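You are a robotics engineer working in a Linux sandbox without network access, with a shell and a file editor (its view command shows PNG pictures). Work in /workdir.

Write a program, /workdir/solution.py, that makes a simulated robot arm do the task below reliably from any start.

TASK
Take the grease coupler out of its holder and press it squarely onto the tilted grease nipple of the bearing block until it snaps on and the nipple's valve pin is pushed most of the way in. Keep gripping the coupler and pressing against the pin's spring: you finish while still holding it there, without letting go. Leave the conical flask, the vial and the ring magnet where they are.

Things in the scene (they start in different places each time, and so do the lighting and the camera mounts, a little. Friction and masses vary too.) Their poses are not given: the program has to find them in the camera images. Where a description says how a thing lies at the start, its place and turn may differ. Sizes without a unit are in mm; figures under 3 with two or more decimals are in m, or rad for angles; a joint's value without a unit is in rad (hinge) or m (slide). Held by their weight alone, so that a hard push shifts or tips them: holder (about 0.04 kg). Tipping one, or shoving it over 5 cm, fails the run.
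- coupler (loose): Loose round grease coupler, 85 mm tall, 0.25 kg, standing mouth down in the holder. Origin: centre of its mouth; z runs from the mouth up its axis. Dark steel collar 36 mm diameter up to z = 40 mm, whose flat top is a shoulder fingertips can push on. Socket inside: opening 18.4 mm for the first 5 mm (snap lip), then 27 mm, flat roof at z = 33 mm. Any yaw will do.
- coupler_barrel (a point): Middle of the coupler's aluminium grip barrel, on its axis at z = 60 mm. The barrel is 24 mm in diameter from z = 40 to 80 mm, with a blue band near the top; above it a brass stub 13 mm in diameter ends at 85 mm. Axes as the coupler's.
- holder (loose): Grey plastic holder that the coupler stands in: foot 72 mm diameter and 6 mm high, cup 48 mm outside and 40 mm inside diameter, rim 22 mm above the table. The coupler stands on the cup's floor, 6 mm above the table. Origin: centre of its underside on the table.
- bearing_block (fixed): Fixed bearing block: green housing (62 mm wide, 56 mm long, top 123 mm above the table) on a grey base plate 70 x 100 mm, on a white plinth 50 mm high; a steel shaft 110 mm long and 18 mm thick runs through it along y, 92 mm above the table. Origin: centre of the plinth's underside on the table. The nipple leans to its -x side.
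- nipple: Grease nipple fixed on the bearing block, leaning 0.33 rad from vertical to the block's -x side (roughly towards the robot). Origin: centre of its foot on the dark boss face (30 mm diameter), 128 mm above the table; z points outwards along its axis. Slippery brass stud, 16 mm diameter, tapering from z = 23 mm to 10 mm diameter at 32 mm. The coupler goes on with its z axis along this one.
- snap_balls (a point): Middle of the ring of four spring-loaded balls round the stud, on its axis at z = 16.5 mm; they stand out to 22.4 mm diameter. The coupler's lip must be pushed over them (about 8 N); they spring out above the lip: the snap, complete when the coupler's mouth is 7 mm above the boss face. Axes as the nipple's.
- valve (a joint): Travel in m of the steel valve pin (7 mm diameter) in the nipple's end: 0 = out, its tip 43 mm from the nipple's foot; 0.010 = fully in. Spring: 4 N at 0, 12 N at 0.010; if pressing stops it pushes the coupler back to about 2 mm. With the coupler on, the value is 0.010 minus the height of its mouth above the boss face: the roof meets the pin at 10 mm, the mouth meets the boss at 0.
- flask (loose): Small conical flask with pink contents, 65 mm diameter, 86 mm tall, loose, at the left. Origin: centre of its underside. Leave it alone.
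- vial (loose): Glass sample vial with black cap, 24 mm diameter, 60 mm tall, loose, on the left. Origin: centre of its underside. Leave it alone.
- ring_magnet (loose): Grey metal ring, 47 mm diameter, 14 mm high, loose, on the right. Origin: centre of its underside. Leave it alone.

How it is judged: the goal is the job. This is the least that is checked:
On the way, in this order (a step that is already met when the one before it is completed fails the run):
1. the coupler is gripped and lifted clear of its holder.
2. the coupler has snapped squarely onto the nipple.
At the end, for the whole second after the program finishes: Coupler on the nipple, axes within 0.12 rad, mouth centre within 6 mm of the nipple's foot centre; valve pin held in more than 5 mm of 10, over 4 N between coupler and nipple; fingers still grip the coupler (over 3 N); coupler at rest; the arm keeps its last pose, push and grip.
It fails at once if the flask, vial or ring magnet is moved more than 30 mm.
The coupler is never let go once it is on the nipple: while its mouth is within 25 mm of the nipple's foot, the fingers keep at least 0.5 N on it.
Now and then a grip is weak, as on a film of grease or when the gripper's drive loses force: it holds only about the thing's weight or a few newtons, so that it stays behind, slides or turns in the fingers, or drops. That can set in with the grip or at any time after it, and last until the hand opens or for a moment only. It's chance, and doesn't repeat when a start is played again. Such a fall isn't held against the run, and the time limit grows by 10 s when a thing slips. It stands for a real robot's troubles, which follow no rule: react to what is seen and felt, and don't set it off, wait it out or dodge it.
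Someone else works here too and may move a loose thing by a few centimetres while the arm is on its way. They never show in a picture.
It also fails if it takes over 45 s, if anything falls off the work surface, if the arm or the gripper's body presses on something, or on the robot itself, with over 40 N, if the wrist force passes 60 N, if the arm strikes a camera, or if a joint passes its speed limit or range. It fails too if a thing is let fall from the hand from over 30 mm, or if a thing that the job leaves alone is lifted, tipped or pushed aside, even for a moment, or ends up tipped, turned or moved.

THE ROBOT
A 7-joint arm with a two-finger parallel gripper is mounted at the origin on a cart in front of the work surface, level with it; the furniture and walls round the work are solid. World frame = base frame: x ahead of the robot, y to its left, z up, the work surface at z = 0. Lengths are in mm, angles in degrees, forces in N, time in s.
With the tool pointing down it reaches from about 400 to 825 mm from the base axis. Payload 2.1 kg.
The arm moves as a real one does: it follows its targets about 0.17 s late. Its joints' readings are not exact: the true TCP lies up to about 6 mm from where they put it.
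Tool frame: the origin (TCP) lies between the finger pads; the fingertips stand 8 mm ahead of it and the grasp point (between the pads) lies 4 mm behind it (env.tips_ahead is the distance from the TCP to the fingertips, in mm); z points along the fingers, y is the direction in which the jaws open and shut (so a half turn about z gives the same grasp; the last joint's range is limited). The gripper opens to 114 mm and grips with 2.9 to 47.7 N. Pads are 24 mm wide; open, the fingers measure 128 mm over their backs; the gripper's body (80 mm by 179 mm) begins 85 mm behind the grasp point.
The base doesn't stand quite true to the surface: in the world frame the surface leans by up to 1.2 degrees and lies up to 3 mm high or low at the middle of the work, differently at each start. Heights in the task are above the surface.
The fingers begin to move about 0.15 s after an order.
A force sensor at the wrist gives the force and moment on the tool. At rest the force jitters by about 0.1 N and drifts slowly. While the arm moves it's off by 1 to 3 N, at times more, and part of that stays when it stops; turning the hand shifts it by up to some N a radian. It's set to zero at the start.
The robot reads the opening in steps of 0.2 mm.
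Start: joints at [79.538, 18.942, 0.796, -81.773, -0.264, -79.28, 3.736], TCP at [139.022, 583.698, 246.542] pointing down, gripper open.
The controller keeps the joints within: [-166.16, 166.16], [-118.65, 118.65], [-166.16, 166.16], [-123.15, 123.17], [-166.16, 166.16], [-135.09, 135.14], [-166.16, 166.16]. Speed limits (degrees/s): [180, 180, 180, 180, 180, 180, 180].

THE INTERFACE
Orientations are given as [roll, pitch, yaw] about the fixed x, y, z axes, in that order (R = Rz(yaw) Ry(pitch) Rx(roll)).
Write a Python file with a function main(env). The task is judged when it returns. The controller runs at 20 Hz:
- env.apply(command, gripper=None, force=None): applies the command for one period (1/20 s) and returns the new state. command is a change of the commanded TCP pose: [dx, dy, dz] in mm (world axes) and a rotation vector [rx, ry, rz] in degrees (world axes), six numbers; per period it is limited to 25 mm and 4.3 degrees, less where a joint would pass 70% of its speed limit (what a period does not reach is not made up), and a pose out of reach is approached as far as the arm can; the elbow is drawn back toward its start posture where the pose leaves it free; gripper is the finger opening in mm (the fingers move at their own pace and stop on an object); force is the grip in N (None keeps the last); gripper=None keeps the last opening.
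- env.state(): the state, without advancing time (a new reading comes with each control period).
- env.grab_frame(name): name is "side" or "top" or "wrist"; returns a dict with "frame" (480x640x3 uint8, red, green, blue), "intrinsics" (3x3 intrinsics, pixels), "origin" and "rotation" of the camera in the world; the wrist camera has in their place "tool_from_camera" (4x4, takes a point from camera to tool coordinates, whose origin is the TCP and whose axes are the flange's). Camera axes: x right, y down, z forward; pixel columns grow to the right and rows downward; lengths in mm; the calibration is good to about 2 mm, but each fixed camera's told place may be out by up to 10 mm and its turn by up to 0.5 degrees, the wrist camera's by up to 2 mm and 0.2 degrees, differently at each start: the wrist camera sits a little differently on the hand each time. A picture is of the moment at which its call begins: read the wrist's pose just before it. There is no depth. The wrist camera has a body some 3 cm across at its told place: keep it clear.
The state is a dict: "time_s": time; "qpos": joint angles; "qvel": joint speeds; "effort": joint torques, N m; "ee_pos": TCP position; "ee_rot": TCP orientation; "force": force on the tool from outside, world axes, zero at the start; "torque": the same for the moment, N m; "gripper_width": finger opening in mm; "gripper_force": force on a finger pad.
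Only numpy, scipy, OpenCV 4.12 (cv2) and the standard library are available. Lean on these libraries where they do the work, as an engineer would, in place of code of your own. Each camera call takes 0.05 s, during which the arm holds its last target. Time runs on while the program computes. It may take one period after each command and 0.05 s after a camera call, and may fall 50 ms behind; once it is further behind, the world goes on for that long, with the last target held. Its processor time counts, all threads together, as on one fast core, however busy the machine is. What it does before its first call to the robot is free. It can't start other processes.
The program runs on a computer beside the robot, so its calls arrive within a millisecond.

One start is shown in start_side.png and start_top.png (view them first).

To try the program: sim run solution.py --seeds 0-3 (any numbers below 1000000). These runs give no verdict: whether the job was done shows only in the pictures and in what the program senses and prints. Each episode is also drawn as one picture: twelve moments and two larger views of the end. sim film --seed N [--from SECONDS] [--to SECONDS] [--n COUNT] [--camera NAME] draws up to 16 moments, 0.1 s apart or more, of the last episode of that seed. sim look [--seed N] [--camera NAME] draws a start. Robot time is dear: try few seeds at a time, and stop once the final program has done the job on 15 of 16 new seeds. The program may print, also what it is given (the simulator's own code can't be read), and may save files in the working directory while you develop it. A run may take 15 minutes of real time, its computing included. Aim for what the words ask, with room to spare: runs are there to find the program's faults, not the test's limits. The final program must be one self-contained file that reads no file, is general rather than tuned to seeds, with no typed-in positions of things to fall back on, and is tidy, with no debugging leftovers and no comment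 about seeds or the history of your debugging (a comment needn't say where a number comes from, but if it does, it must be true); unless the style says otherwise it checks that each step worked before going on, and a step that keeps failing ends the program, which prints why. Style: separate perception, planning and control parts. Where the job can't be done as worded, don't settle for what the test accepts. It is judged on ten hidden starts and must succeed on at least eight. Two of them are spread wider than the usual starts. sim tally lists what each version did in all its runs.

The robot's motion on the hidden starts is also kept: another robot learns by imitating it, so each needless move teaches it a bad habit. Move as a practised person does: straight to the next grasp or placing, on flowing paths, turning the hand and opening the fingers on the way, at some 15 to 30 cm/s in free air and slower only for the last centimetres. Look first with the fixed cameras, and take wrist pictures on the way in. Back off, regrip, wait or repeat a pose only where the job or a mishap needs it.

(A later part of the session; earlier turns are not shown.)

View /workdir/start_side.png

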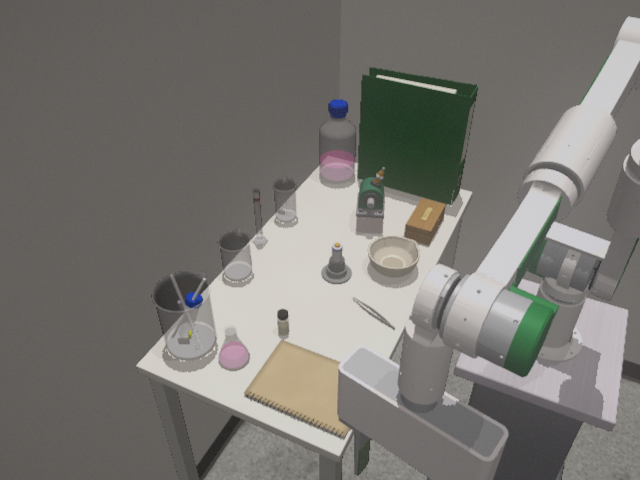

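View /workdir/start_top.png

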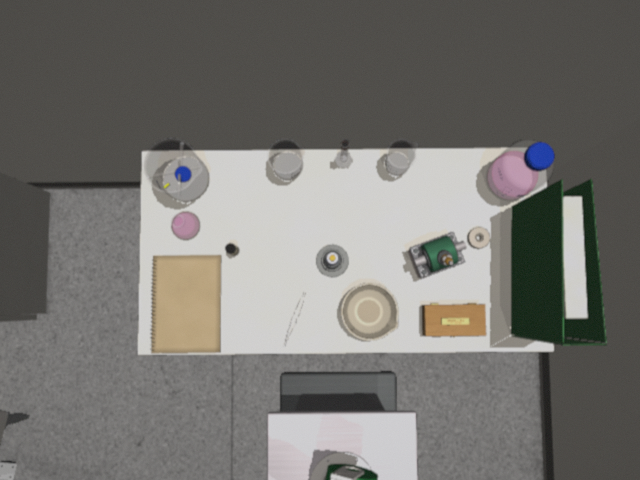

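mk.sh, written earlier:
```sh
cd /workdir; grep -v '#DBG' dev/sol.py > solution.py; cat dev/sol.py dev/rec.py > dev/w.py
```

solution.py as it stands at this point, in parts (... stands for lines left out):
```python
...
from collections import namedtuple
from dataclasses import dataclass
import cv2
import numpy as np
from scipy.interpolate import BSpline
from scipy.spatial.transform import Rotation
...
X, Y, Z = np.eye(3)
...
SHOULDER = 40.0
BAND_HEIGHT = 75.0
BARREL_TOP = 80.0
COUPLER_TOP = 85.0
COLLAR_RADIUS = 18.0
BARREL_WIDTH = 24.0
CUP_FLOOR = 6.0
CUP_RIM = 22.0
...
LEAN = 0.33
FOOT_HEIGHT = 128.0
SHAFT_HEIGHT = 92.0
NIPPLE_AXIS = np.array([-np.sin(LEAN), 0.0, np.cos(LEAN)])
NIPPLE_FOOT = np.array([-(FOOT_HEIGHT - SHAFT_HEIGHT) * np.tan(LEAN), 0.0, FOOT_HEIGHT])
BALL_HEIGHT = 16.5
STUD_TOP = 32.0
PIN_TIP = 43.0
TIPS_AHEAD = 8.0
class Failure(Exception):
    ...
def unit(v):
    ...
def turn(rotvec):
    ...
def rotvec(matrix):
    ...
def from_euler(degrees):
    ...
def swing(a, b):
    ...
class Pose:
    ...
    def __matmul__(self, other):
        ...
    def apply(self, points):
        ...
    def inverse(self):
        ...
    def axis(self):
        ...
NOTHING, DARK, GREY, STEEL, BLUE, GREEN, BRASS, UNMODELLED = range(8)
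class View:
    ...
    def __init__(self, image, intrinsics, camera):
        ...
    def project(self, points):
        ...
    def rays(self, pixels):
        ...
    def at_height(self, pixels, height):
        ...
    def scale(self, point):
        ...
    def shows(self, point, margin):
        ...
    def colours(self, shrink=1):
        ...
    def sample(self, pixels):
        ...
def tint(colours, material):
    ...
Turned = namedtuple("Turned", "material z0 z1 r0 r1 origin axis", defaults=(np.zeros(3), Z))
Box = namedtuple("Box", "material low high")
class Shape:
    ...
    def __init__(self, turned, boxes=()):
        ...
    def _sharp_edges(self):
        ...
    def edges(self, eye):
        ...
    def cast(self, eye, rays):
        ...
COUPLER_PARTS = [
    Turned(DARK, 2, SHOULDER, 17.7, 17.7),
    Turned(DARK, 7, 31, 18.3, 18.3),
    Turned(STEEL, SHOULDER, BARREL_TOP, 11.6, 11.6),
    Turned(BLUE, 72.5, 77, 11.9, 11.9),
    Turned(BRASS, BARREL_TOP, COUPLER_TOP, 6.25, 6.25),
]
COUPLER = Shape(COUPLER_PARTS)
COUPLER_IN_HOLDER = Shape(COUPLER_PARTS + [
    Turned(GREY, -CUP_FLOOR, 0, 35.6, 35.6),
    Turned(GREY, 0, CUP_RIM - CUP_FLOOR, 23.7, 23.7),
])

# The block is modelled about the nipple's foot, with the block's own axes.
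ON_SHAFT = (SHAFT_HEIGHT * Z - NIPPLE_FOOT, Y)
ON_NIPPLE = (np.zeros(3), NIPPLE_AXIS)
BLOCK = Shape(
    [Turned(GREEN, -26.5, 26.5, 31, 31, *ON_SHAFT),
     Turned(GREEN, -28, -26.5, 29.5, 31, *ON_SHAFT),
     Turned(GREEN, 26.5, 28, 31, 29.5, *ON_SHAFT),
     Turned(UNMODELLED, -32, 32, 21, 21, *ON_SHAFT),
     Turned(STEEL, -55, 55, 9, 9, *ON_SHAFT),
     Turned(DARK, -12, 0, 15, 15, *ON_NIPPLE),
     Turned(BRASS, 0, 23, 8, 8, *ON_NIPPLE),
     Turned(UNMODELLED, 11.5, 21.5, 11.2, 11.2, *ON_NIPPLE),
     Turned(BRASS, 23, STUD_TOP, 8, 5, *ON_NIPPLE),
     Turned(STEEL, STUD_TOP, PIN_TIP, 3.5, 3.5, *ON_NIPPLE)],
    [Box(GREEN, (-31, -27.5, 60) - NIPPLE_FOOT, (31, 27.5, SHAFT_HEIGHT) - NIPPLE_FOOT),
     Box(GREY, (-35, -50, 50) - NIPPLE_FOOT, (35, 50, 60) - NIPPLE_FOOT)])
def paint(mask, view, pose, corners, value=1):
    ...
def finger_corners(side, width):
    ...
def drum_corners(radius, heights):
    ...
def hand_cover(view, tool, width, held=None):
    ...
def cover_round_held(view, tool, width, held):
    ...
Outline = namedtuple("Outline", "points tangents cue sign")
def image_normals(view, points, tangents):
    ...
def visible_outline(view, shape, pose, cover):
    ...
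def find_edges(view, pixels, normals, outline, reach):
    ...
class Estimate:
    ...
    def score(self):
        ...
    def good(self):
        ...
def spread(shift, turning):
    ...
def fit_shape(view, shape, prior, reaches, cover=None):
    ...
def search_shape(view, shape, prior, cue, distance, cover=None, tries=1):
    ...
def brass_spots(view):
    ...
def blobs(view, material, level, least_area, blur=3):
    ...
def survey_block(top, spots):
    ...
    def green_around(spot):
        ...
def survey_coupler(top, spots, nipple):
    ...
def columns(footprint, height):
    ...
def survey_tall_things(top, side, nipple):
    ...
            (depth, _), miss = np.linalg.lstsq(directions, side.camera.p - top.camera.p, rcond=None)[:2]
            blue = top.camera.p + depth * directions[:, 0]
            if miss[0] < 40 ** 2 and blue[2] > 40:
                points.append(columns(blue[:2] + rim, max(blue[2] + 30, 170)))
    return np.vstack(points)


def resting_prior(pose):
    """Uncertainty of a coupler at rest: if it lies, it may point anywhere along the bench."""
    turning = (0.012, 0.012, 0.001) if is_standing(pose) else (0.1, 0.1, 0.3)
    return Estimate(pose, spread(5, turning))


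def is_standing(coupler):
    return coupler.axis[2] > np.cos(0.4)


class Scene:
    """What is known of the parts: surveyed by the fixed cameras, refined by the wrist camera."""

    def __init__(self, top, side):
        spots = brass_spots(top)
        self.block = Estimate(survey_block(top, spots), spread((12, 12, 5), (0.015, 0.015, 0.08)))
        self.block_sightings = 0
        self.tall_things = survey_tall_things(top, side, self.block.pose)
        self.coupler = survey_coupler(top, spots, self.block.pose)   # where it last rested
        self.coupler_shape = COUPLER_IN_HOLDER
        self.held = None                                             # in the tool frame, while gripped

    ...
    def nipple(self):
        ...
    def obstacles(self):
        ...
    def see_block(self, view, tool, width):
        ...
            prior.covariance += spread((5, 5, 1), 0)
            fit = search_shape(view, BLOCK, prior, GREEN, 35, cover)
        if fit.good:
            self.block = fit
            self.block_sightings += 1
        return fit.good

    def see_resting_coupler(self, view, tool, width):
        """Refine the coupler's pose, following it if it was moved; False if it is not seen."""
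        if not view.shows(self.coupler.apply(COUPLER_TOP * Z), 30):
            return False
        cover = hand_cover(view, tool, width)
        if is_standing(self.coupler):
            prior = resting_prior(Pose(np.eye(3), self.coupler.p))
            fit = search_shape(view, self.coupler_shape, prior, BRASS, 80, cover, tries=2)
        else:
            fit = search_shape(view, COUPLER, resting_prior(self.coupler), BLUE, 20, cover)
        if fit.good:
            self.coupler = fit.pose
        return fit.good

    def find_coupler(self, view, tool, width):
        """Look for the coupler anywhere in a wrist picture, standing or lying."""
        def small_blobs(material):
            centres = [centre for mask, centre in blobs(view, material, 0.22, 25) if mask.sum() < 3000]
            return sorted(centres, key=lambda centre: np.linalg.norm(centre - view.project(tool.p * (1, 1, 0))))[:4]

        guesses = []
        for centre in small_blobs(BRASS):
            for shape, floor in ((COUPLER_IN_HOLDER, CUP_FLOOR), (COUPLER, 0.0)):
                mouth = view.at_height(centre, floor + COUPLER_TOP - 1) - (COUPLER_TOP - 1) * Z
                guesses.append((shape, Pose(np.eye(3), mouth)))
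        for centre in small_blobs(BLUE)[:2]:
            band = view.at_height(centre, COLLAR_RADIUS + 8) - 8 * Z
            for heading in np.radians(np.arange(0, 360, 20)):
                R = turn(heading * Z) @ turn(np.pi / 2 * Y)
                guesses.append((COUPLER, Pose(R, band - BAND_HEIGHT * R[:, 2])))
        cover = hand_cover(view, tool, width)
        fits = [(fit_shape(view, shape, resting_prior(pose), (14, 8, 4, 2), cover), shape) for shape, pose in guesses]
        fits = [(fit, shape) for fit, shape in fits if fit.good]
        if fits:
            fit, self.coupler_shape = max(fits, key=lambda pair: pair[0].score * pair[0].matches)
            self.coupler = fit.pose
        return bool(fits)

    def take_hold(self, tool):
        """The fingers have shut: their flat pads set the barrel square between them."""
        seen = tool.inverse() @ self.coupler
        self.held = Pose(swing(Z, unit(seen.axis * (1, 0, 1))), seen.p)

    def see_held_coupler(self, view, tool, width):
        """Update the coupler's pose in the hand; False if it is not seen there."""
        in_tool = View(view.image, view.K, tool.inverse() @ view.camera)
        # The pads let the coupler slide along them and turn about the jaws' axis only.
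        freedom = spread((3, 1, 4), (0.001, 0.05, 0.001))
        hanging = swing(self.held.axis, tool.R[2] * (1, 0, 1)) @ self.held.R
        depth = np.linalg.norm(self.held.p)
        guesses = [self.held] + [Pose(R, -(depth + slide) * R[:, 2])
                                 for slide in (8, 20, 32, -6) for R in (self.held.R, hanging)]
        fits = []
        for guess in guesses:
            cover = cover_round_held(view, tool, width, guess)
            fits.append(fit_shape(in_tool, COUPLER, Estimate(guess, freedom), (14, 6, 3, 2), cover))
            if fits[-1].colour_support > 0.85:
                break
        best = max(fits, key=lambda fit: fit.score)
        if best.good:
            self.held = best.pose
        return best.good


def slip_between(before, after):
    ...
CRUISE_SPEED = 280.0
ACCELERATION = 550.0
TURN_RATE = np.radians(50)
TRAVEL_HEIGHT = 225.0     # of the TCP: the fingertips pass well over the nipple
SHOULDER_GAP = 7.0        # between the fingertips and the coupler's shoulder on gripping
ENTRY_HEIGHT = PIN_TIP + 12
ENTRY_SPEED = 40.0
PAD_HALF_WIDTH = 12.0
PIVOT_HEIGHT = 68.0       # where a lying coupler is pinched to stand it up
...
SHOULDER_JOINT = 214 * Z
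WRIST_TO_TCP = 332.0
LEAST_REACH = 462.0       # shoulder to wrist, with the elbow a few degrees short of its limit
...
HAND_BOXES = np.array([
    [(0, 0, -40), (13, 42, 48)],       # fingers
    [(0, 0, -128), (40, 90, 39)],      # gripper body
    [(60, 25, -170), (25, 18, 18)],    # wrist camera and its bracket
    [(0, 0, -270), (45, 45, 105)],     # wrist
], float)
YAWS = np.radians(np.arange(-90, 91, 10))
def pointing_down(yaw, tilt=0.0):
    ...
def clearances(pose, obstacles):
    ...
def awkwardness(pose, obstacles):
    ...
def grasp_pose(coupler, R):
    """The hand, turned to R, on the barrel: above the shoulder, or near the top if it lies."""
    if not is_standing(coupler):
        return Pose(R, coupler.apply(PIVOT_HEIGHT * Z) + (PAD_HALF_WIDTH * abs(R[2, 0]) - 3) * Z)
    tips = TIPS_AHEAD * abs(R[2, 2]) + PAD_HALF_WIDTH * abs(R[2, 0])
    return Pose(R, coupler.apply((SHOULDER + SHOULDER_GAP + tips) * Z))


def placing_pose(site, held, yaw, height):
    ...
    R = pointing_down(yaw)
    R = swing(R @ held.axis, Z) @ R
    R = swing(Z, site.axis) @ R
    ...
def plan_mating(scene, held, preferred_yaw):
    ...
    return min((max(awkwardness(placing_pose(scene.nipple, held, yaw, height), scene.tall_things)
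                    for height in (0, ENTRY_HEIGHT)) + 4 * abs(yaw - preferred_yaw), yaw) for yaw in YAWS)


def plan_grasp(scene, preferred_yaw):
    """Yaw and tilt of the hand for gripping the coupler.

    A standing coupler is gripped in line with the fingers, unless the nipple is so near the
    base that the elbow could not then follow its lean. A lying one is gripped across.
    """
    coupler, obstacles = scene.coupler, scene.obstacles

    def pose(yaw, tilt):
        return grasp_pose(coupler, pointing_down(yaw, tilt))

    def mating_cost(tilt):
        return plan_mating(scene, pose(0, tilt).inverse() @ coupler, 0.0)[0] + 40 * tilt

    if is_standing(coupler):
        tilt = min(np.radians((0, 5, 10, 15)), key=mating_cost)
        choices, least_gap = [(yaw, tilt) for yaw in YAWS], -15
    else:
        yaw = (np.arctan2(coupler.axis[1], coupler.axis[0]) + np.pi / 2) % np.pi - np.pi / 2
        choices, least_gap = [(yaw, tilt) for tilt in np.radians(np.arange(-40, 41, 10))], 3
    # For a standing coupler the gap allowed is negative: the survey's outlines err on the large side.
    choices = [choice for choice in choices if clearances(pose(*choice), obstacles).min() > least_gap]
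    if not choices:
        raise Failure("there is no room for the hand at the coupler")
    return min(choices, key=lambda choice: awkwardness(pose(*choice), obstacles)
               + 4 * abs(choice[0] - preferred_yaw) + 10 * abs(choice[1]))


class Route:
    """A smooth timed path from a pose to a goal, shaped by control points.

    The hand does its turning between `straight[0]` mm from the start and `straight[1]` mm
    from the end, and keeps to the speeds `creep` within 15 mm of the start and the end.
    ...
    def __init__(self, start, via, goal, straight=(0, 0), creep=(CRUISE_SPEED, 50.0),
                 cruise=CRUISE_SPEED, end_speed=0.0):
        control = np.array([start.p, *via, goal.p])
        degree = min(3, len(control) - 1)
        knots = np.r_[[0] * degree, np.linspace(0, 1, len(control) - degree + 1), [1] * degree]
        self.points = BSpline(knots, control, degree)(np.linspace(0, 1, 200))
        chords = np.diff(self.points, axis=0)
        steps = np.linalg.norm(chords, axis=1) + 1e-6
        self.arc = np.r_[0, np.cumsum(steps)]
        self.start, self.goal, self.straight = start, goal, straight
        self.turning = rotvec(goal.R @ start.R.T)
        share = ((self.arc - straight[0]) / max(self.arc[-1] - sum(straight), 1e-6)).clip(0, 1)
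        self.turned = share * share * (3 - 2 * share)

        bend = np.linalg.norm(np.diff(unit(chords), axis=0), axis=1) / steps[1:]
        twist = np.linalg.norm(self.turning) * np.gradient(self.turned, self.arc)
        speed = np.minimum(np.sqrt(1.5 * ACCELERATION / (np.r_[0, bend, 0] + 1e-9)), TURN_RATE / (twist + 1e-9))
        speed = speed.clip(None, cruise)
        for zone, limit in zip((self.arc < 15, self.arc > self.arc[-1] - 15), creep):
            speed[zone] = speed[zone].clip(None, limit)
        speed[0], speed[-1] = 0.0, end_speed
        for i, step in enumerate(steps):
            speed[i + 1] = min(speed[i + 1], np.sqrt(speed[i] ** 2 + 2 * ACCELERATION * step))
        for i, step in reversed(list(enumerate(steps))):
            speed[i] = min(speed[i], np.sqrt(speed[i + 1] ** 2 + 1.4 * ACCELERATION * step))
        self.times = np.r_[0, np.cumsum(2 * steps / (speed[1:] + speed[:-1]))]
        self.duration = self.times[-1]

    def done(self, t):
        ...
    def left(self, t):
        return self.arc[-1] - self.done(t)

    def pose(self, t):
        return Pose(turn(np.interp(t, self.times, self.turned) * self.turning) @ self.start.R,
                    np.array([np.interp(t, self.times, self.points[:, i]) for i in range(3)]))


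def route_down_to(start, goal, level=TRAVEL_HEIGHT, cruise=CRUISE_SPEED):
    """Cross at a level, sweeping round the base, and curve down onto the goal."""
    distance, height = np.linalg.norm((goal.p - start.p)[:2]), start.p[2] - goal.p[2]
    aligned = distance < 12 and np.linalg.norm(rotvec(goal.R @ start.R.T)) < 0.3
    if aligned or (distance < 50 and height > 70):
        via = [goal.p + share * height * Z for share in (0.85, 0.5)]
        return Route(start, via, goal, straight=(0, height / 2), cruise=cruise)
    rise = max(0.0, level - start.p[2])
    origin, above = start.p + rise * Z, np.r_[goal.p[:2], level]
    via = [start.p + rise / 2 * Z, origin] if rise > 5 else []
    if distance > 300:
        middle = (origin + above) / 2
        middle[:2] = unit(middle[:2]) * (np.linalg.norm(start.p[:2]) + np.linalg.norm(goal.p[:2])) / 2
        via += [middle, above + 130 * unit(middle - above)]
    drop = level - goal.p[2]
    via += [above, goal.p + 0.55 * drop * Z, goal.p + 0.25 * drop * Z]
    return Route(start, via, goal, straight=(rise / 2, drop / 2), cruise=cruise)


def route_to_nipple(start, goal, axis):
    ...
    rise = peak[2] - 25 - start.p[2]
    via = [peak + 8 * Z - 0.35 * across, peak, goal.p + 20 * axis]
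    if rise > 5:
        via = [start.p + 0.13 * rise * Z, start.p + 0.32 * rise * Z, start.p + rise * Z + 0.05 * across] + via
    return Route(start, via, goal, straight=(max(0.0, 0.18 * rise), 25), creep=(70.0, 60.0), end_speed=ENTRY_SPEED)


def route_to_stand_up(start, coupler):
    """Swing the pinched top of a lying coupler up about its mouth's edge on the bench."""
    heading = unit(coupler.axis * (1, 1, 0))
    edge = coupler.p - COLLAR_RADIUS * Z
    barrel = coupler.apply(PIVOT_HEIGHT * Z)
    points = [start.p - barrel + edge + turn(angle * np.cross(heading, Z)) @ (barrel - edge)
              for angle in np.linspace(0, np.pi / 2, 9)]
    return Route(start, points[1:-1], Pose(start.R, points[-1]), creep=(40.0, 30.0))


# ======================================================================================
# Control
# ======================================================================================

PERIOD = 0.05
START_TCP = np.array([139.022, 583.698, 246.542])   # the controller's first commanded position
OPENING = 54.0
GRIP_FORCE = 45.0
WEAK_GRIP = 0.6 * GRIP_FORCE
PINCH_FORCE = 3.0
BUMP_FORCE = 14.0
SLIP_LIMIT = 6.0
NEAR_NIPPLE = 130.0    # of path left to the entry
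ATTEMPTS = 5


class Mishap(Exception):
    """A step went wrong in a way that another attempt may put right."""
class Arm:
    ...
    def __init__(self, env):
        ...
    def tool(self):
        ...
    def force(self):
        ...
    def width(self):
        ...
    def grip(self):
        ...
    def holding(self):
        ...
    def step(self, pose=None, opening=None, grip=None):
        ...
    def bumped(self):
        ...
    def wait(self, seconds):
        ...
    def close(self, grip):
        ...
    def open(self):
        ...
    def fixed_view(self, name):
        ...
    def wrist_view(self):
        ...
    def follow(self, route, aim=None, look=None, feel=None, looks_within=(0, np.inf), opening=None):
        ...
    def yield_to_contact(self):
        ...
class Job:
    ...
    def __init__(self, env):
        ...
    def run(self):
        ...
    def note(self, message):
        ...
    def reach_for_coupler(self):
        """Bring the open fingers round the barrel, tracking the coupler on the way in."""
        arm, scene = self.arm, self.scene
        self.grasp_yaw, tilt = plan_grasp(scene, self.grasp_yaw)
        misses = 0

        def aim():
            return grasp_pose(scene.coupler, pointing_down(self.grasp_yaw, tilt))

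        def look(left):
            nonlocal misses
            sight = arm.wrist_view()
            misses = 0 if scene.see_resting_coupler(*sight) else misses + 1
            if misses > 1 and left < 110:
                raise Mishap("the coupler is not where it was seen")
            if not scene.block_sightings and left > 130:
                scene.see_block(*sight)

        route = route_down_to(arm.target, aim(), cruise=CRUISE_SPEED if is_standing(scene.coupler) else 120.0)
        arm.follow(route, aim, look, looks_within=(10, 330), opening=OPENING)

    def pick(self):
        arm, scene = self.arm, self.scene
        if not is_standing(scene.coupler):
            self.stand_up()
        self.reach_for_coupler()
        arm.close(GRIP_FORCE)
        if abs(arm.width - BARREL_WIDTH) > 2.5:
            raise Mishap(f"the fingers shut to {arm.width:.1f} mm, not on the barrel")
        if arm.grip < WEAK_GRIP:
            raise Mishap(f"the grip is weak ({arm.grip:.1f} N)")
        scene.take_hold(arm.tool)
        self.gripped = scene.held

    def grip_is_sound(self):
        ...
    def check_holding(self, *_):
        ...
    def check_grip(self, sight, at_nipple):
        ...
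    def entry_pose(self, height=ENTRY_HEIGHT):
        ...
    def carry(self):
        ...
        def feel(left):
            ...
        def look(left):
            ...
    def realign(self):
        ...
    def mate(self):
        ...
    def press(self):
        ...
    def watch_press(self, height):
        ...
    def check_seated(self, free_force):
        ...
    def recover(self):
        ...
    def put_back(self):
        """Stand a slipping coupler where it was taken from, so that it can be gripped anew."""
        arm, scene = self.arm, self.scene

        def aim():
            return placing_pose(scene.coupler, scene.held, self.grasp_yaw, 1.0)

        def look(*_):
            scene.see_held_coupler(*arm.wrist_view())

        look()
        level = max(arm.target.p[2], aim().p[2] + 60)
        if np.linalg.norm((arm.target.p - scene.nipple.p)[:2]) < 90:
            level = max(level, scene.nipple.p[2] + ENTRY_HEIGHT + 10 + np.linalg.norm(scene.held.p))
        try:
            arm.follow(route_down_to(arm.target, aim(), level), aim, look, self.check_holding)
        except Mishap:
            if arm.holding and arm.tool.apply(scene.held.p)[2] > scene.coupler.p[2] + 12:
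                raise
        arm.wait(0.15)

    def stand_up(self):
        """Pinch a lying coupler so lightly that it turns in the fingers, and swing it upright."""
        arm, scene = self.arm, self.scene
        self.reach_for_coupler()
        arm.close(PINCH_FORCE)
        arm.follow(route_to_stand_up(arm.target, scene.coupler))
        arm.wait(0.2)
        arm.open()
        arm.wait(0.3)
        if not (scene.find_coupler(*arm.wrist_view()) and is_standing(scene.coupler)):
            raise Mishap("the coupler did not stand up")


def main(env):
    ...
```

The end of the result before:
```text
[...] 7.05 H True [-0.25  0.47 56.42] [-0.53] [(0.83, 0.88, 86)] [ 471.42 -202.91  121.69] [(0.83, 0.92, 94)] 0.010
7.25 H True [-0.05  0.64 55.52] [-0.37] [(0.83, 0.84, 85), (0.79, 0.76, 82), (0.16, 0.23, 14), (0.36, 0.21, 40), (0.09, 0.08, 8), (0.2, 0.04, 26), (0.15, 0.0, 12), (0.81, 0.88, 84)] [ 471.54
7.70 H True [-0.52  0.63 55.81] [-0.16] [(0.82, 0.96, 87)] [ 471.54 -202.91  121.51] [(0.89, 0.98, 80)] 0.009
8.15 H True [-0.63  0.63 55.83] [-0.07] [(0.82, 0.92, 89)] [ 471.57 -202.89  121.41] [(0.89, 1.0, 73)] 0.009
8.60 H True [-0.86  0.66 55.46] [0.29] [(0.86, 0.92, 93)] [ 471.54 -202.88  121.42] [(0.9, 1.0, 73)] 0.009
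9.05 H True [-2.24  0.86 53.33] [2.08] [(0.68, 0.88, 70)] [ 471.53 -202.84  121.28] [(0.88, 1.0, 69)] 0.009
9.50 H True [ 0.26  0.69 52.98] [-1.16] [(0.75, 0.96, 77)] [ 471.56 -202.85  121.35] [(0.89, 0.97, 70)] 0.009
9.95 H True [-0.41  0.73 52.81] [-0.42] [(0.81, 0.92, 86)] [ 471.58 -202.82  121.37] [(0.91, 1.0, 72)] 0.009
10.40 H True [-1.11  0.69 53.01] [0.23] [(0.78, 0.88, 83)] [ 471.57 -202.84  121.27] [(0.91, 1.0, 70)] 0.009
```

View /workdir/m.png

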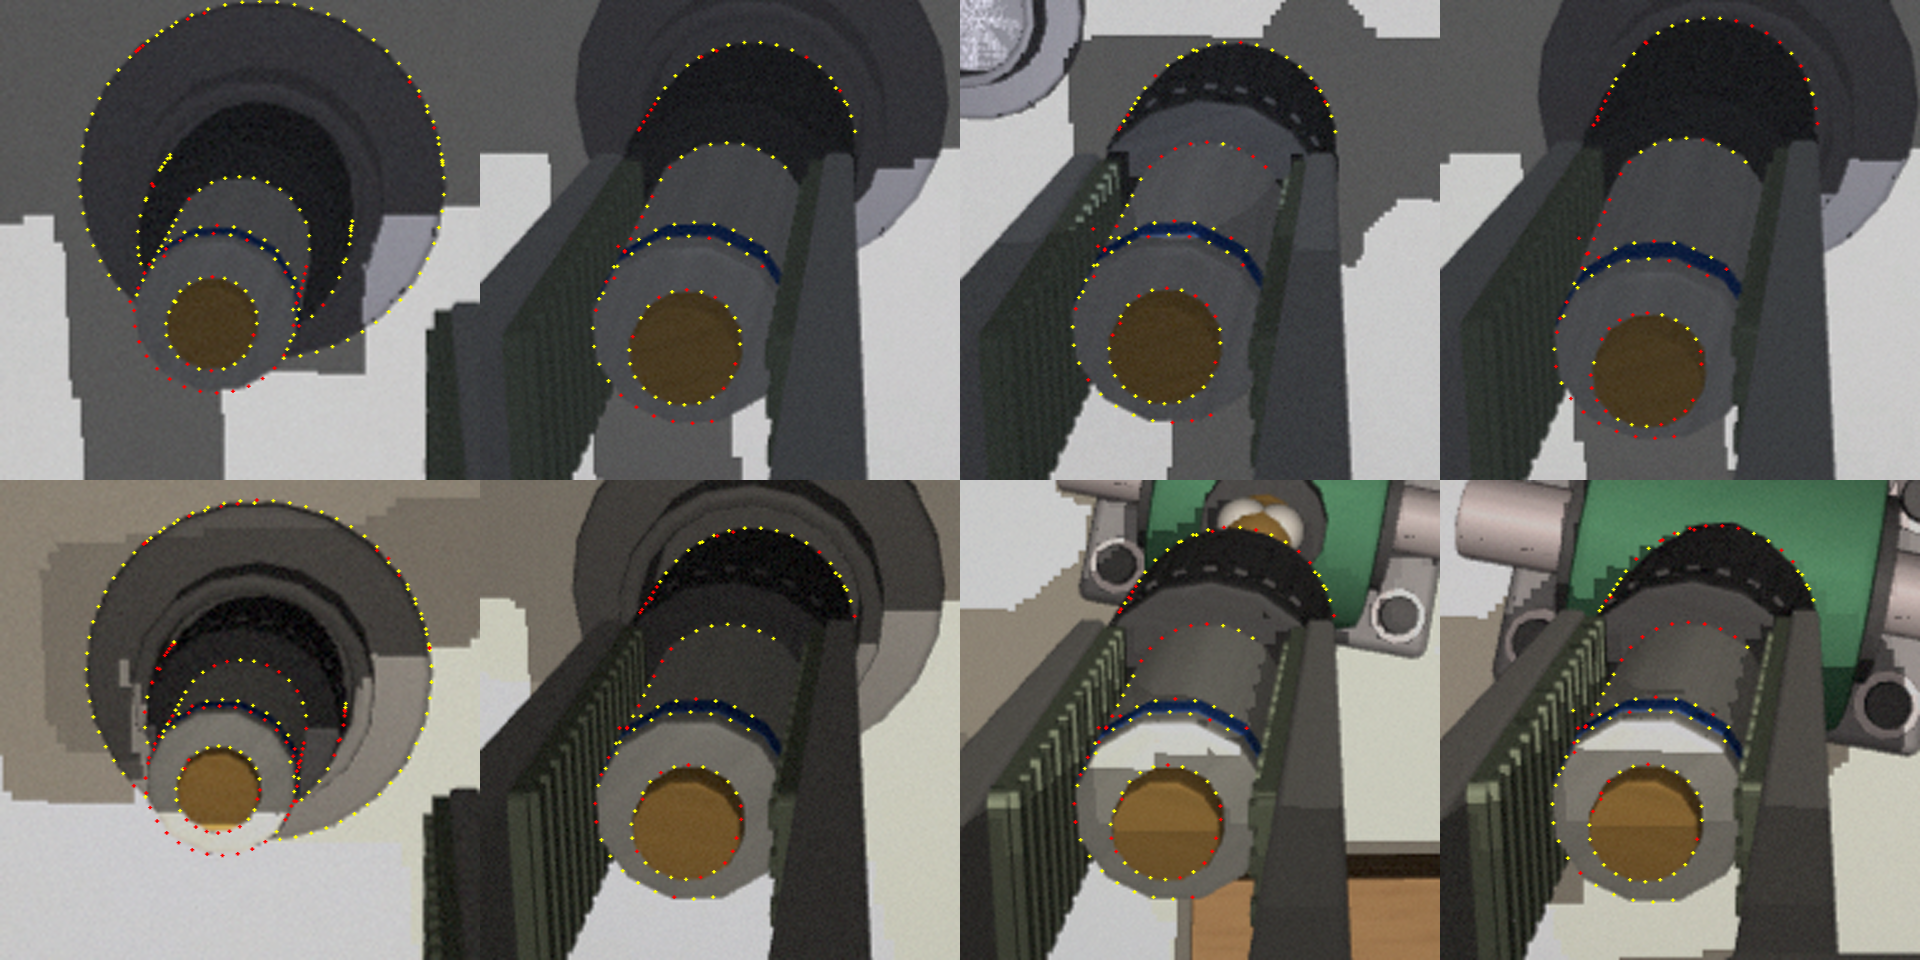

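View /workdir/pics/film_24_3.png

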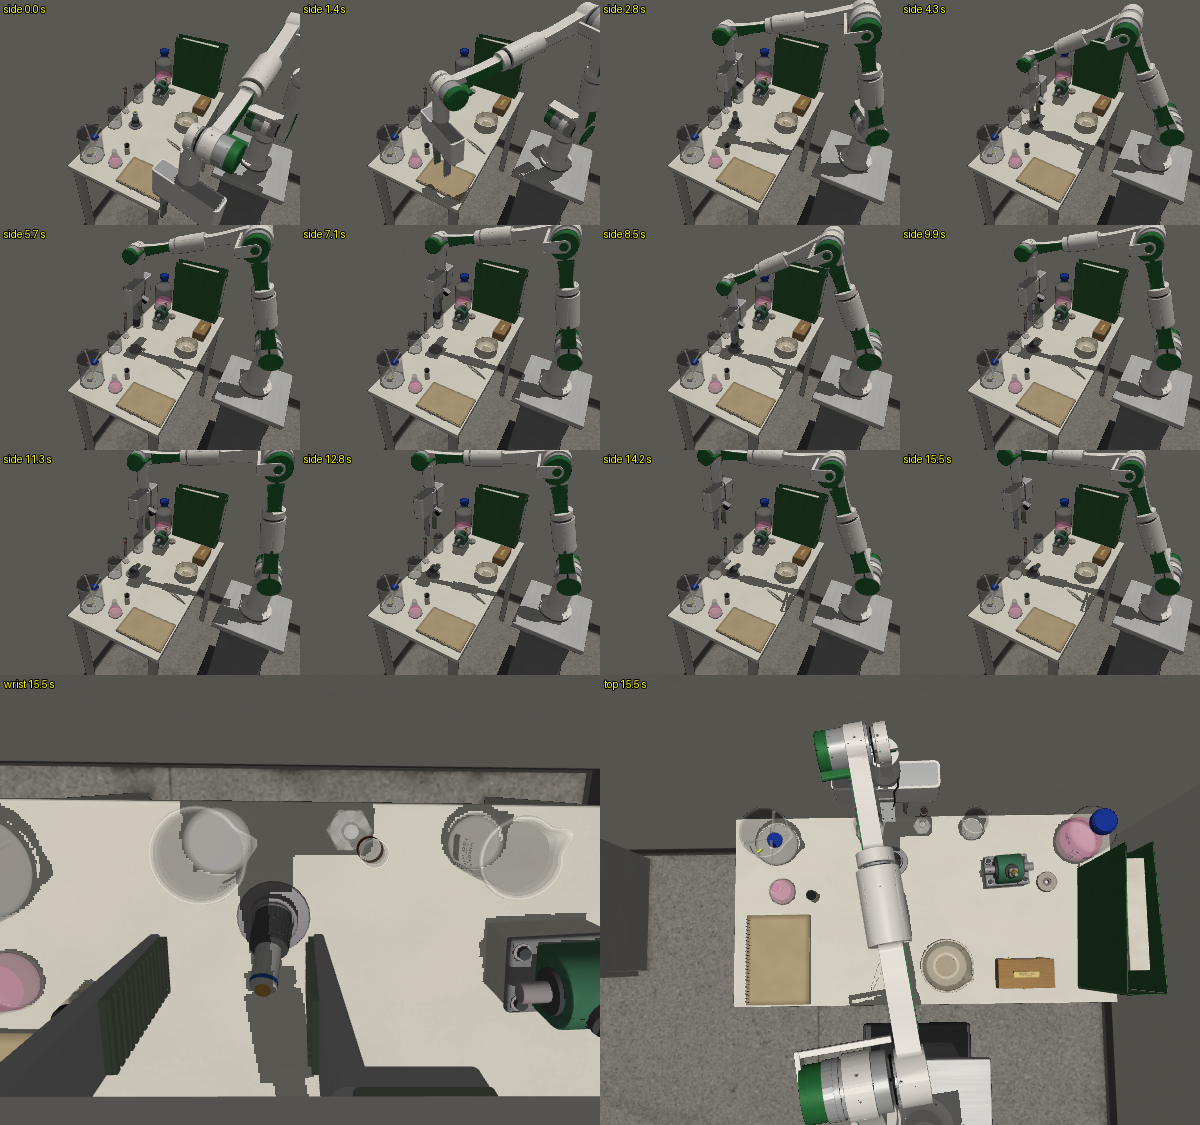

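```bash
cd /workdir; cp data/r_5cf3588f.pkl data/lean.pkl; python3 - <<'E'
s=open('dev/sol.py').read()
def rep(a,b):
    global s
    assert s.count(a)==1,(a,s.count(a)); s=s.replace(a,b)
def span(a,b,new):
    global s
    i=s.index(a); j=s.index(b,i); s=s[:i]+new+s[j:]
span("COUPLER = Shape(","# The block is modelled",'''HOLDER_PARTS = [
    Turned(GREY, -CUP_FLOOR, 0, 35.6, 35.6),
    Turned(GREY, 0, CUP_RIM - CUP_FLOOR, 23.7, 23.7),
]
COUPLER = Shape(COUPLER_PARTS)
HOLDER = Shape(HOLDER_PARTS)
COUPLER_IN_HOLDER = Shape(COUPLER_PARTS + HOLDER_PARTS)

''')
span("def resting_prior(","class Scene:",'''def lean(pose):
    return np.arccos(np.clip(pose.axis[2], -1, 1))


def is_upright(coupler):
    return lean(coupler) < 0.12


def is_lying(coupler):
    return lean(coupler) > 0.9


def resting_prior(coupler):
    """A guess at a resting coupler; only if it is upright is its direction well known."""
    if is_upright(coupler):
        return Estimate(Pose(np.eye(3), coupler.p), spread(5, (0.012, 0.012, 0.001)))
    return Estimate(coupler, spread(5, 0.15))


''')
rep("        self.coupler_shape = COUPLER_IN_HOLDER\n","        self.coupler_shape = COUPLER_IN_HOLDER\n        self.seat = self.coupler                                     # where it last stood upright\n")
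span("    def see_resting_coupler","    def take_hold",'''    def see_resting_coupler(self, view, tool, width):
        """Refine the coupler's pose, following it if it was moved; False if it is not seen."""
        if not view.shows(self.coupler.apply(COUPLER_TOP * Z), 30):
            return False
        cue, distance = (BLUE, 20) if is_lying(self.coupler) else (BRASS, 80)
        fit = search_shape(view, self.coupler_shape, resting_prior(self.coupler), cue, distance,
                           hand_cover(view, tool, width), tries=2)
        if fit.good:
            self._rest(fit.pose, self.coupler_shape)
        return fit.good

    def _rest(self, pose, shape):
        self.coupler, self.coupler_shape = pose, shape
        if shape is COUPLER_IN_HOLDER or (is_upright(pose) and np.linalg.norm(pose.p - self.seat.p) > 40):
            self.seat = pose

    def find_coupler(self, view, tool, width):
        """Look for the coupler anywhere in a wrist picture: upright, leaning or lying."""
        def small_blobs(material):
            centres = [centre for mask, centre in blobs(view, material, 0.22, 25) if mask.sum() < 3000]
            return sorted(centres, key=lambda centre: np.linalg.norm(centre - view.project(tool.p * (1, 1, 0))))

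        def tipped(angle, headings):
            return [turn(heading * Z) @ turn(angle * Y) for heading in np.linspace(0, 2 * np.pi, headings + 1)[1:]]

        guesses = []
        for centre in small_blobs(BRASS)[:3]:
            for shape, floor in ((COUPLER_IN_HOLDER, CUP_FLOOR), (COUPLER, 0.0)):
                guesses.append((shape, Pose(np.eye(3), view.at_height(centre, floor + COUPLER_TOP) - COUPLER_TOP * Z)))
            for R in tipped(0.2, 6) + tipped(0.5, 10):
                stub = COUPLER_TOP * R[:, 2]
                guesses.append((COUPLER, Pose(R, view.at_height(centre, COLLAR_RADIUS + stub[2]) - stub)))
        for centre in small_blobs(BLUE)[:2]:
            band = view.at_height(centre, COLLAR_RADIUS + 8) - 8 * Z
            guesses += [(COUPLER, Pose(R, band - BAND_HEIGHT * R[:, 2])) for R in tipped(np.pi / 2, 18)]
        cover = hand_cover(view, tool, width)
        fits = [(fit_shape(view, shape, resting_prior(pose), (14, 8, 4, 2), cover), shape) for shape, pose in guesses]
        fits = [(fit, shape) for fit, shape in fits if fit.good]
        if fits:
            fit, shape = max(fits, key=lambda pair: pair[0].score * pair[0].matches)
            self._rest(fit.pose, shape)
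            print('found',len(guesses),len(fits),fit.pose.p.round(1),fit.pose.axis.round(2),fit.score,fit.matches) #DBG
        return bool(fits)

    def see_holder(self, view, tool, width):
        """Refine the place of the empty holder, if that is where the coupler stood."""
        prior = Estimate(self.seat, spread((5, 5, 0.5), 0.001))
        fit = fit_shape(view, HOLDER, prior, (14, 6, 3, 2), hand_cover(view, tool, width, self.held))
        print('holder',fit.pose.p.round(1),round(fit.support,2),fit.matches) #DBG
        if fit.support > 0.65 and fit.matches > 30:
            self.seat = fit.pose

''')
rep("if fits[-1].colour_support > 0.85:","if fits[-1].score > 0.75:")
rep('''    if not is_standing(coupler):
        return Pose(R, coupler.apply(PIVOT_HEIGHT * Z) + (PAD_HALF_WIDTH * abs(R[2, 0]) - 3) * Z)
    tips = TIPS_AHEAD * abs(R[2, 2]) + PAD_HALF_WIDTH * abs(R[2, 0])
''','''    if is_lying(coupler):
        return Pose(R, coupler.apply(PIVOT_HEIGHT * Z) + (PAD_HALF_WIDTH * abs(R[2, 0]) - 3) * Z)
    tips = abs(coupler.axis @ R) @ (PAD_HALF_WIDTH, 0, TIPS_AHEAD)
''')
rep('''    A standing coupler is gripped in line with the fingers, unless the nipple is so near the
    base that the elbow could not then follow its lean. A lying one is gripped across.
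''','''    An upright or leaning coupler is gripped in line with the fingers, but for a small tilt if
    the nipple is so near the base that the elbow could not follow. A lying one is gripped across.
''')
span("    if is_standing(coupler):\n        tilt","    choices = [choice for",'''    # The survey's outlines err on the large side, hence the negative gaps.
    heading = (np.arctan2(coupler.axis[1], coupler.axis[0]) + np.pi / 2) % np.pi - np.pi / 2
    if is_upright(coupler):
        tilt = min(np.radians((0, 5, 10, 15)), key=mating_cost)
        choices, least_gap = [(yaw, tilt) for yaw in YAWS], -15
    elif is_lying(coupler):
        choices, least_gap = [(heading, tilt) for tilt in np.radians(np.arange(-40, 41, 10))], 3
    else:
        tilt = np.copysign(lean(coupler), coupler.axis[0])
        choices, least_gap = [(heading, share * tilt) for share in (1.0, 0.5, 0.0)], -5
''')
rep("+ 4 * abs(choice[0] - preferred_yaw) + 10 * abs(choice[1]))","+ 4 * abs(choice[0] - preferred_yaw) + 10 * abs(choice[1] - wanted_tilt))")
rep("        tilt = min(np.radians((0, 5, 10, 15)), key=mating_cost)\n        choices, least_gap = [(yaw, tilt) for yaw in YAWS], -15","        wanted_tilt = min(np.radians((0, 5, 10, 15)), key=mating_cost)\n        choices, least_gap = [(yaw, wanted_tilt) for yaw in YAWS], -15")
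rep("    elif is_lying(coupler):\n        choices","    elif is_lying(coupler):\n        wanted_tilt = 0.0\n        choices")
rep("        tilt = np.copysign(lean(coupler), coupler.axis[0])\n        choices, least_gap = [(heading, share * tilt)","        wanted_tilt = np.copysign(lean(coupler), coupler.axis[0])\n        choices, least_gap = [(heading, share * wanted_tilt)")
rep("if is_standing(scene.coupler) else 120.0","if is_upright(scene.coupler) else 120.0")
rep("        if not is_standing(scene.coupler):\n            self.stand_up()","        if is_lying(scene.coupler):\n            self.stand_up()")
rep("if not (scene.find_coupler(*arm.wrist_view()) and is_standing(scene.coupler)):","if not scene.find_coupler(*arm.wrist_view()) or is_lying(scene.coupler):")
rep("SLIP_LIMIT = 6.0","SLIP_LIMIT = 8.0")
rep("and keeps to the speeds `creep` within 15 mm of the start and the end.","and keeps to the speeds `creep` over the first 15 mm and the last `landing` mm.")
rep("                 cruise=CRUISE_SPEED, end_speed=0.0):","                 landing=15.0, cruise=CRUISE_SPEED, end_speed=0.0):")
rep("self.arc > self.arc[-1] - 15)","self.arc > self.arc[-1] - landing)")
rep("def route_down_to(start, goal, level=TRAVEL_HEIGHT, cruise=CRUISE_SPEED):","def route_down_to(start, goal, level=TRAVEL_HEIGHT, **pacing):")
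rep("straight=(0, height / 2), cruise=cruise)","straight=(0, height / 2), **pacing)")
rep("straight=(rise / 2, drop / 2), cruise=cruise)","straight=(rise / 2, drop / 2), **pacing)")
span("def route_to_stand_up","# ====",'''def route_to_stand_up(start, coupler):
    """Swing the pinched top of a lying coupler up about the edge of its mouth that it rests on."""
    hinge = unit(np.cross(coupler.axis, Z))
    edge = coupler.p - COLLAR_RADIUS * np.cross(hinge, coupler.axis)
    lever = coupler.apply(PIVOT_HEIGHT * Z) - edge
    points = [start.p - lever + turn(angle * hinge) @ lever for angle in np.linspace(0, lean(coupler), 9)]
    return Route(start, points[1:-1], Pose(start.R, points[-1]), creep=(40.0, 30.0))


''')
rep("placing_pose(scene.coupler, scene.held, self.grasp_yaw, 1.0)","placing_pose(scene.seat, scene.held, self.grasp_yaw, 1.5)")
rep('''        def look(*_):
            scene.see_held_coupler(*arm.wrist_view())

        look()
''','''        def look(*_):
            sight = arm.wrist_view()
            scene.see_held_coupler(*sight)
            scene.see_holder(*sight)

        look()
''')
rep("route_down_to(arm.target, aim(), level), aim","route_down_to(arm.target, aim(), level, landing=45.0), aim")
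rep("> scene.coupler.p[2] + 12","> scene.seat.p[2] + 12")
rep('"""Stand a slipping coupler where it was taken from, so that it can be gripped anew."""','"""Stand a slipping coupler where it last stood, so that it can be gripped anew."""')
open('dev/sol.py','w').write(s)
E
sh dev/mk.sh; grep -n is_standing dev/sol.py; cat > dev/t9.py <<'E'
import sys; sys.path.insert(0,'dev')
import sol,t6; from sol import *
import pickle,time
def mk(f):
    st=f['state']; tool=Pose(from_euler(st['ee_rot']),st['ee_pos']); T=f['tool_from_camera']
    return View(f['frame'],f['intrinsics'],tool@Pose(T[:3,:3],T[:3,3])),tool,st['gripper_width']
fx=lambda f: View(f['frame'],f['intrinsics'],Pose(from_euler(f['rotation']),f['origin']))
for fn,t0,st in (('data/lean.pkl',8.7,1),('data/r_1acdaff9.pkl',7.5,1),('data/r_1470c50d.pkl',6,4),('data/r_834d1514.pkl',7,4)):
    fr=pickle.load(open(fn,'rb'))['frames']; s=Scene(fx(fr[0]),fx(fr[1])); print(fn)
    for f in [f for f in fr if f['state']['time_s']>t0 and f['state']['gripper_width']>40][::st]:
        t=time.time(); ok=s.find_coupler(*mk(f)); print('  ',round(f['state']['time_s'],2),ok,round(time.time()-t,2))
E
OMP_NUM_THREADS=1 python3 dev/t9.py
f(){ sim run dev/wi.py --seeds $1 | awk '!/    (press|held|pick) /||NR%'$2'==0' | cut -c1-170; }
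(cat dev/w.py; echo "WEAK_AT=22;WEAK_F=3.0"; cat dev/inj2.py) > dev/wi.py; f 3 8
(cat dev/w.py; echo DROP_AT=13; cat dev/inj.py) > dev/wi.py; f 7,9 8
```

```text
data/lean.pkl
found 36 1 [618.4  54.8  17.8] [-0.54  0.07  0.84] 0.8928571428571428 99
   8.82 True 0.18
found 36 1 [618.4  54.8  17.6] [-0.55  0.07  0.83] 0.88671875 99
   8.88 True 0.18
found 72 1 [617.4  54.8  16.7] [-0.56  0.07  0.83] 0.9124458874458874 142
   10.57 True 0.36
found 72 1 [619.1  54.   17.1] [-0.58  0.08  0.81] 0.8868298368298368 134
   11.62 True 0.4
found 72 1 [617.3  54.8  17.2] [-0.56  0.07  0.83] 0.9324017268802545 147
   12.83 True 0.36
found 36 1 [617.1  55.2  16.2] [-0.56  0.08  0.83] 0.9068322981366459 131
   14.07 True 0.17
data/r_1acdaff9.pkl
   7.8 False 0.09
   7.85 False 0.1
   8.8 False 0.26
   9.85 False 0.3
   11.3 False 0.33
   12.75 False 0.23
data/r_1470c50d.pkl
found 18 1 [562.   75.7  17.2] [ 0.93 -0.34 -0.12] 0.8659420289855073 101
   6.81 True 0.11
found 36 1 [561.3  75.3  16.5] [ 0.93 -0.34 -0.12] 0.8954002653693056 113
   7.61 True 0.22
found 36 1 [559.3  74.8  19.9] [ 0.93 -0.33 -0.14] 0.8708479020979021 115
   8.61 True 0.23
found 36 1 [559.   75.5  22.3] [ 0.93 -0.34 -0.16] 0.8587219866747426 96
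   9.61 True 0.21
found 36 4 [533.8  81.9  -1.5] [0.01 0.   1.  ] 0.8911842105263157 125
   13.72 True 0.22
found 18 5 [534.2  81.   -0.1] [ 0.01 -0.    1.  ] 0.941717791411043 144
   14.72 True 0.09
data/r_834d1514.pkl
found 72 1 [584.9 -37.1  19.1] [ 0.99  0.12 -0.12] 0.9178571428571429 117
   7.83 True 0.32
found 36 1 [585.7 -35.8  13.7] [ 0.99  0.11 -0.09] 0.8505434782608696 114
   8.91 True 0.17
found 36 1 [584.7 -35.5  17.1] [ 0.99  0.12 -0.12] 0.8976305498044628 134
   9.91 True 0.18
found 36 2 [585.6 -35.7  22.5] [ 0.98  0.12 -0.18] 0.9083333333333333 98
   10.91 True 0.18
found 36 2 [562.9 -40.3  -1.2] [-0.   -0.01  1.  ] 0.9192546583850931 135
   15.17 True 0.17
found 36 1 [563.1 -40.6  -2.4] [ 0.   -0.01  1.  ] 0.909375 131
   16.17 True 0.27
seed 3: ran (17.5 s, 0.05 s of it while the program computed)
  peaks (forces smoothed over 0.04 s; joint_speed as a share of its limit): {'wrist_N': 10.35, 'joint_speed': 0.24}
  printed:
    pick 3.55 0 [598.2  55.8   5.8]
    grip 0.0 [ 1.8  0.1 53.3] 23.256 44.98556573758833 [ 0.2 -0.1 -1. ]
    6.2 s: the grip has gone weak (3.0 N)
    holder [597.3  55.8   5.7] 0.99 81
    holder [597.4  55.9   5.7] 0.99 81
    holder [597.3  55.8   5.7] 1.0 84
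    holder [597.4  55.6   5.7] 0.99 68
    holder [597.2  55.4   5.7] 0.99 73
    holder [597.2  55.4   5.8] 1.0 70
    holder [597.3  55.4   5.8] 1.0 64
    holder [597.4  55.4   5.8] 1.0 60
    holder [597.4  55.5   5.8] 1.0 58
    holder [597.4  55.5   5.8] 1.0 55
    holder [597.4  55.5   5.8] 1.0 53
    grip 0.0 [ 1.1 -0.7 54.4] 23.256 44.98268528259359 [-0.1  0.2  0.1]
    held 11.0 [ 0.8  0.1 57. ] [-1.4  0. ] [ 566.7 -209.3  128. ] 0 (1, 0.97, 101) 23.3 45.0
    press 12.6 53.0 59.1 [-1.4 -1.1  0.2] [0. 0. 0.] 0
    press 13.0 39.0 45.2 [-0.4  0.1  0. ] [0. 0. 0.] 0
    press 13.4 25.8 31.2 [-0.2 -0.3  0.7] [0. 0. 0.] 0
    press 13.85 17.2 20.0 [-0.3 -0.6  0.1] [0. 0. 0.] 0
    press 14.3 10.5 15.7 [-1.8  2.4 11.4] [-0.1  0.1  0. ] 0
    press 14.75 4.6 5.7 [-0.4  0.4 -2.1] [-0.2  0.2  0. ] 1
    press 15.2 0.7 3.3 [-1.1  1.1  7.1] [-0.2  0.2  0. ] 1
    press 15.65 -2.1 -0.1 [-0.4  1.6  9.6] [-0.2  0.2  0. ] 1
    Done: mouth -1.6 mm above the boss, 0.002 rad off its axis, pressing 10.6 N, gripping 45.0 N
    data/r_5cf3588f.pkl
seed 3 drawn, picture: /workdir/pics/film_27_3.png
1 run
seed 7: ran (21.67 s, 1.07 s of it while the program computed)
  peaks (forces smoothed over 0.04 s; joint_speed as a share of its limit): {'wrist_N': 3.47, 'joint_speed': 0.27}
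  printed:
    pick 3.16 0 [579.3 144.6  10.2]
    grip 0.0 [ 1.2 -0.5 53.2] 23.256 44.90198333747685 [ 0.2  0.4 -0.8]
    5.4 s: the grip has gone weak (0.0 N)
    holder [578.2 143.5   9.6] 0.83 62
    found 18 2 [620.4 184.3  21.3] [-0.35  0.93 -0.1 ] 0.8629983155530601 110
    pick 8.41 2 [620.7 181.3  32. ]
    8.9 s: the coupler is not where it was seen
    found 72 2 [619.6 184.3  19.1] [-0.36  0.93 -0.09] 0.8795620437956204 104
    pick 12.3 1 [619.3 185.5  21.9]
    12.8 s: the coupler is not where it was seen
    found 72 2 [619.6 184.1  19.2] [-0.36  0.93 -0.09] 0.8868613138686132 106
    pick 16.15 1 [619.3 185.1  23. ]
    16.6 s: the coupler is not where it was seen
    found 72 2 [618.8 183.6  20.2] [-0.34  0.93 -0.09] 0.8892857142857142 109
    pick 19.93 1 [619.4 185.3  22.4]
    20.4 s: the coupler is not where it was seen
    Stopped: no success in 5 attempts
    data/r_14734b8a.pkl
seed 9: stopped at 37.23 s: the program stopped with an error, or used up its computing time (37.23 s, 0.72 s of it while the program computed)
  peaks (forces smoothed over 0.04 s; joint_speed as a share of its limit): {'wrist_N': 10.25, 'joint_speed': 0.3}
  printed:
    Traceback (most recent call last):
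      File "/workdir/dev/wi.py", line 1252, in main
        _pk.dump(dict(log=r.log,frames=r.frames),open(name,'wb'))
        ~~~~~~~~^^^^^^^^^^^^^^^^^^^^^^^^^^^^^^^^^^^^^^^^^^^^^^^^^
    OSError: [Errno 27] File too large
    pick 2.97 0 [490.2  57.9   7.7]
    grip -10.0 [-0.1  1.1 54. ] 23.256 45.00362731686778 [ 0.3 -0.1 -0.1]
    5.5 s: the grip has gone weak (0.0 N)
    holder [491.1  56.9   5. ] 0.23 15
    found 36 1 [493.1  88.7  22.6] [-0.79  0.61 -0.12] 0.8999391727493917 121
    pick 8.11 0 [491.9  87.3  29.2]
    12.5 s: the coupler did not stand up
    found 36 2 [497.8 128.   20.2] [ 0.03  0.99 -0.13] 0.7058823529411764 107
    pick 16.32 0 [498.4 127.6  23.4]
    pick 18.32 0 [500.9 131.   22.2]
    found 36 2 [501.  132.4  17.4] [ 0.08  0.99 -0.12] 0.8404392764857881 95
    23.1 s: the coupler did not stand up
    found 36 2 [500.9 132.4  17.7] [ 0.08  0.99 -0.12] 0.8016795865633075 85
    pick 24.41 0 [501.7 132.6  16.9]
    pick 26.41 0 [501.4 131.9  20.2]
    found 18 3 [501.6 108.2  -2.7] [ 0.01 -0.    1.  ] 0.902077922077922 130
    grip 90.0 [ 0.7 -0.4 55.2] 23.256 44.94890456087887 [-0.4  0.1  1.2]
    held 32.27 [ 0.3  0.8 56.8] [-0.2  0. ] [562.9 -45.8 126.9] 1 (1, 0.85, 92) 23.3 44.9
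    press 33.88 53.0 58.5 [ 0.2  0.4 -0.5] [0. 0. 0.] 0
    press 34.27 39.0 45.0 [ 0.3 -0.1 -0.5] [0. 0. 0.] 0
    press 34.67 25.8 31.2 [-0.   0.4  0.2] [0. 0. 0.] 0
    press 35.12 17.2 20.1 [-0.8  0.2  0.5] [0. 0. 0.] 0
    press 35.58 10.5 14.2 [-2.   0.6  3.2] [-0.2  0.2  0. ] 1
    press 36.02 4.5 6.6 [-1.5  0.7  2.2] [-0.2  0.2  0. ] 1
    press 36.48 0.3 2.8 [-1.2  1.   8.6] [-0.2  0.2  0. ] 1
    Done: mouth -0.1 mm above the boss, 0.002 rad off its axis, pressing 10.6 N, gripping 45.0 N
    data/r_128c733b.pkl
seed 7 drawn, picture: /workdir/pics/film_29_7.png
seed 9 drawn, picture: /workdir/pics/film_29_9.png
2 run
```

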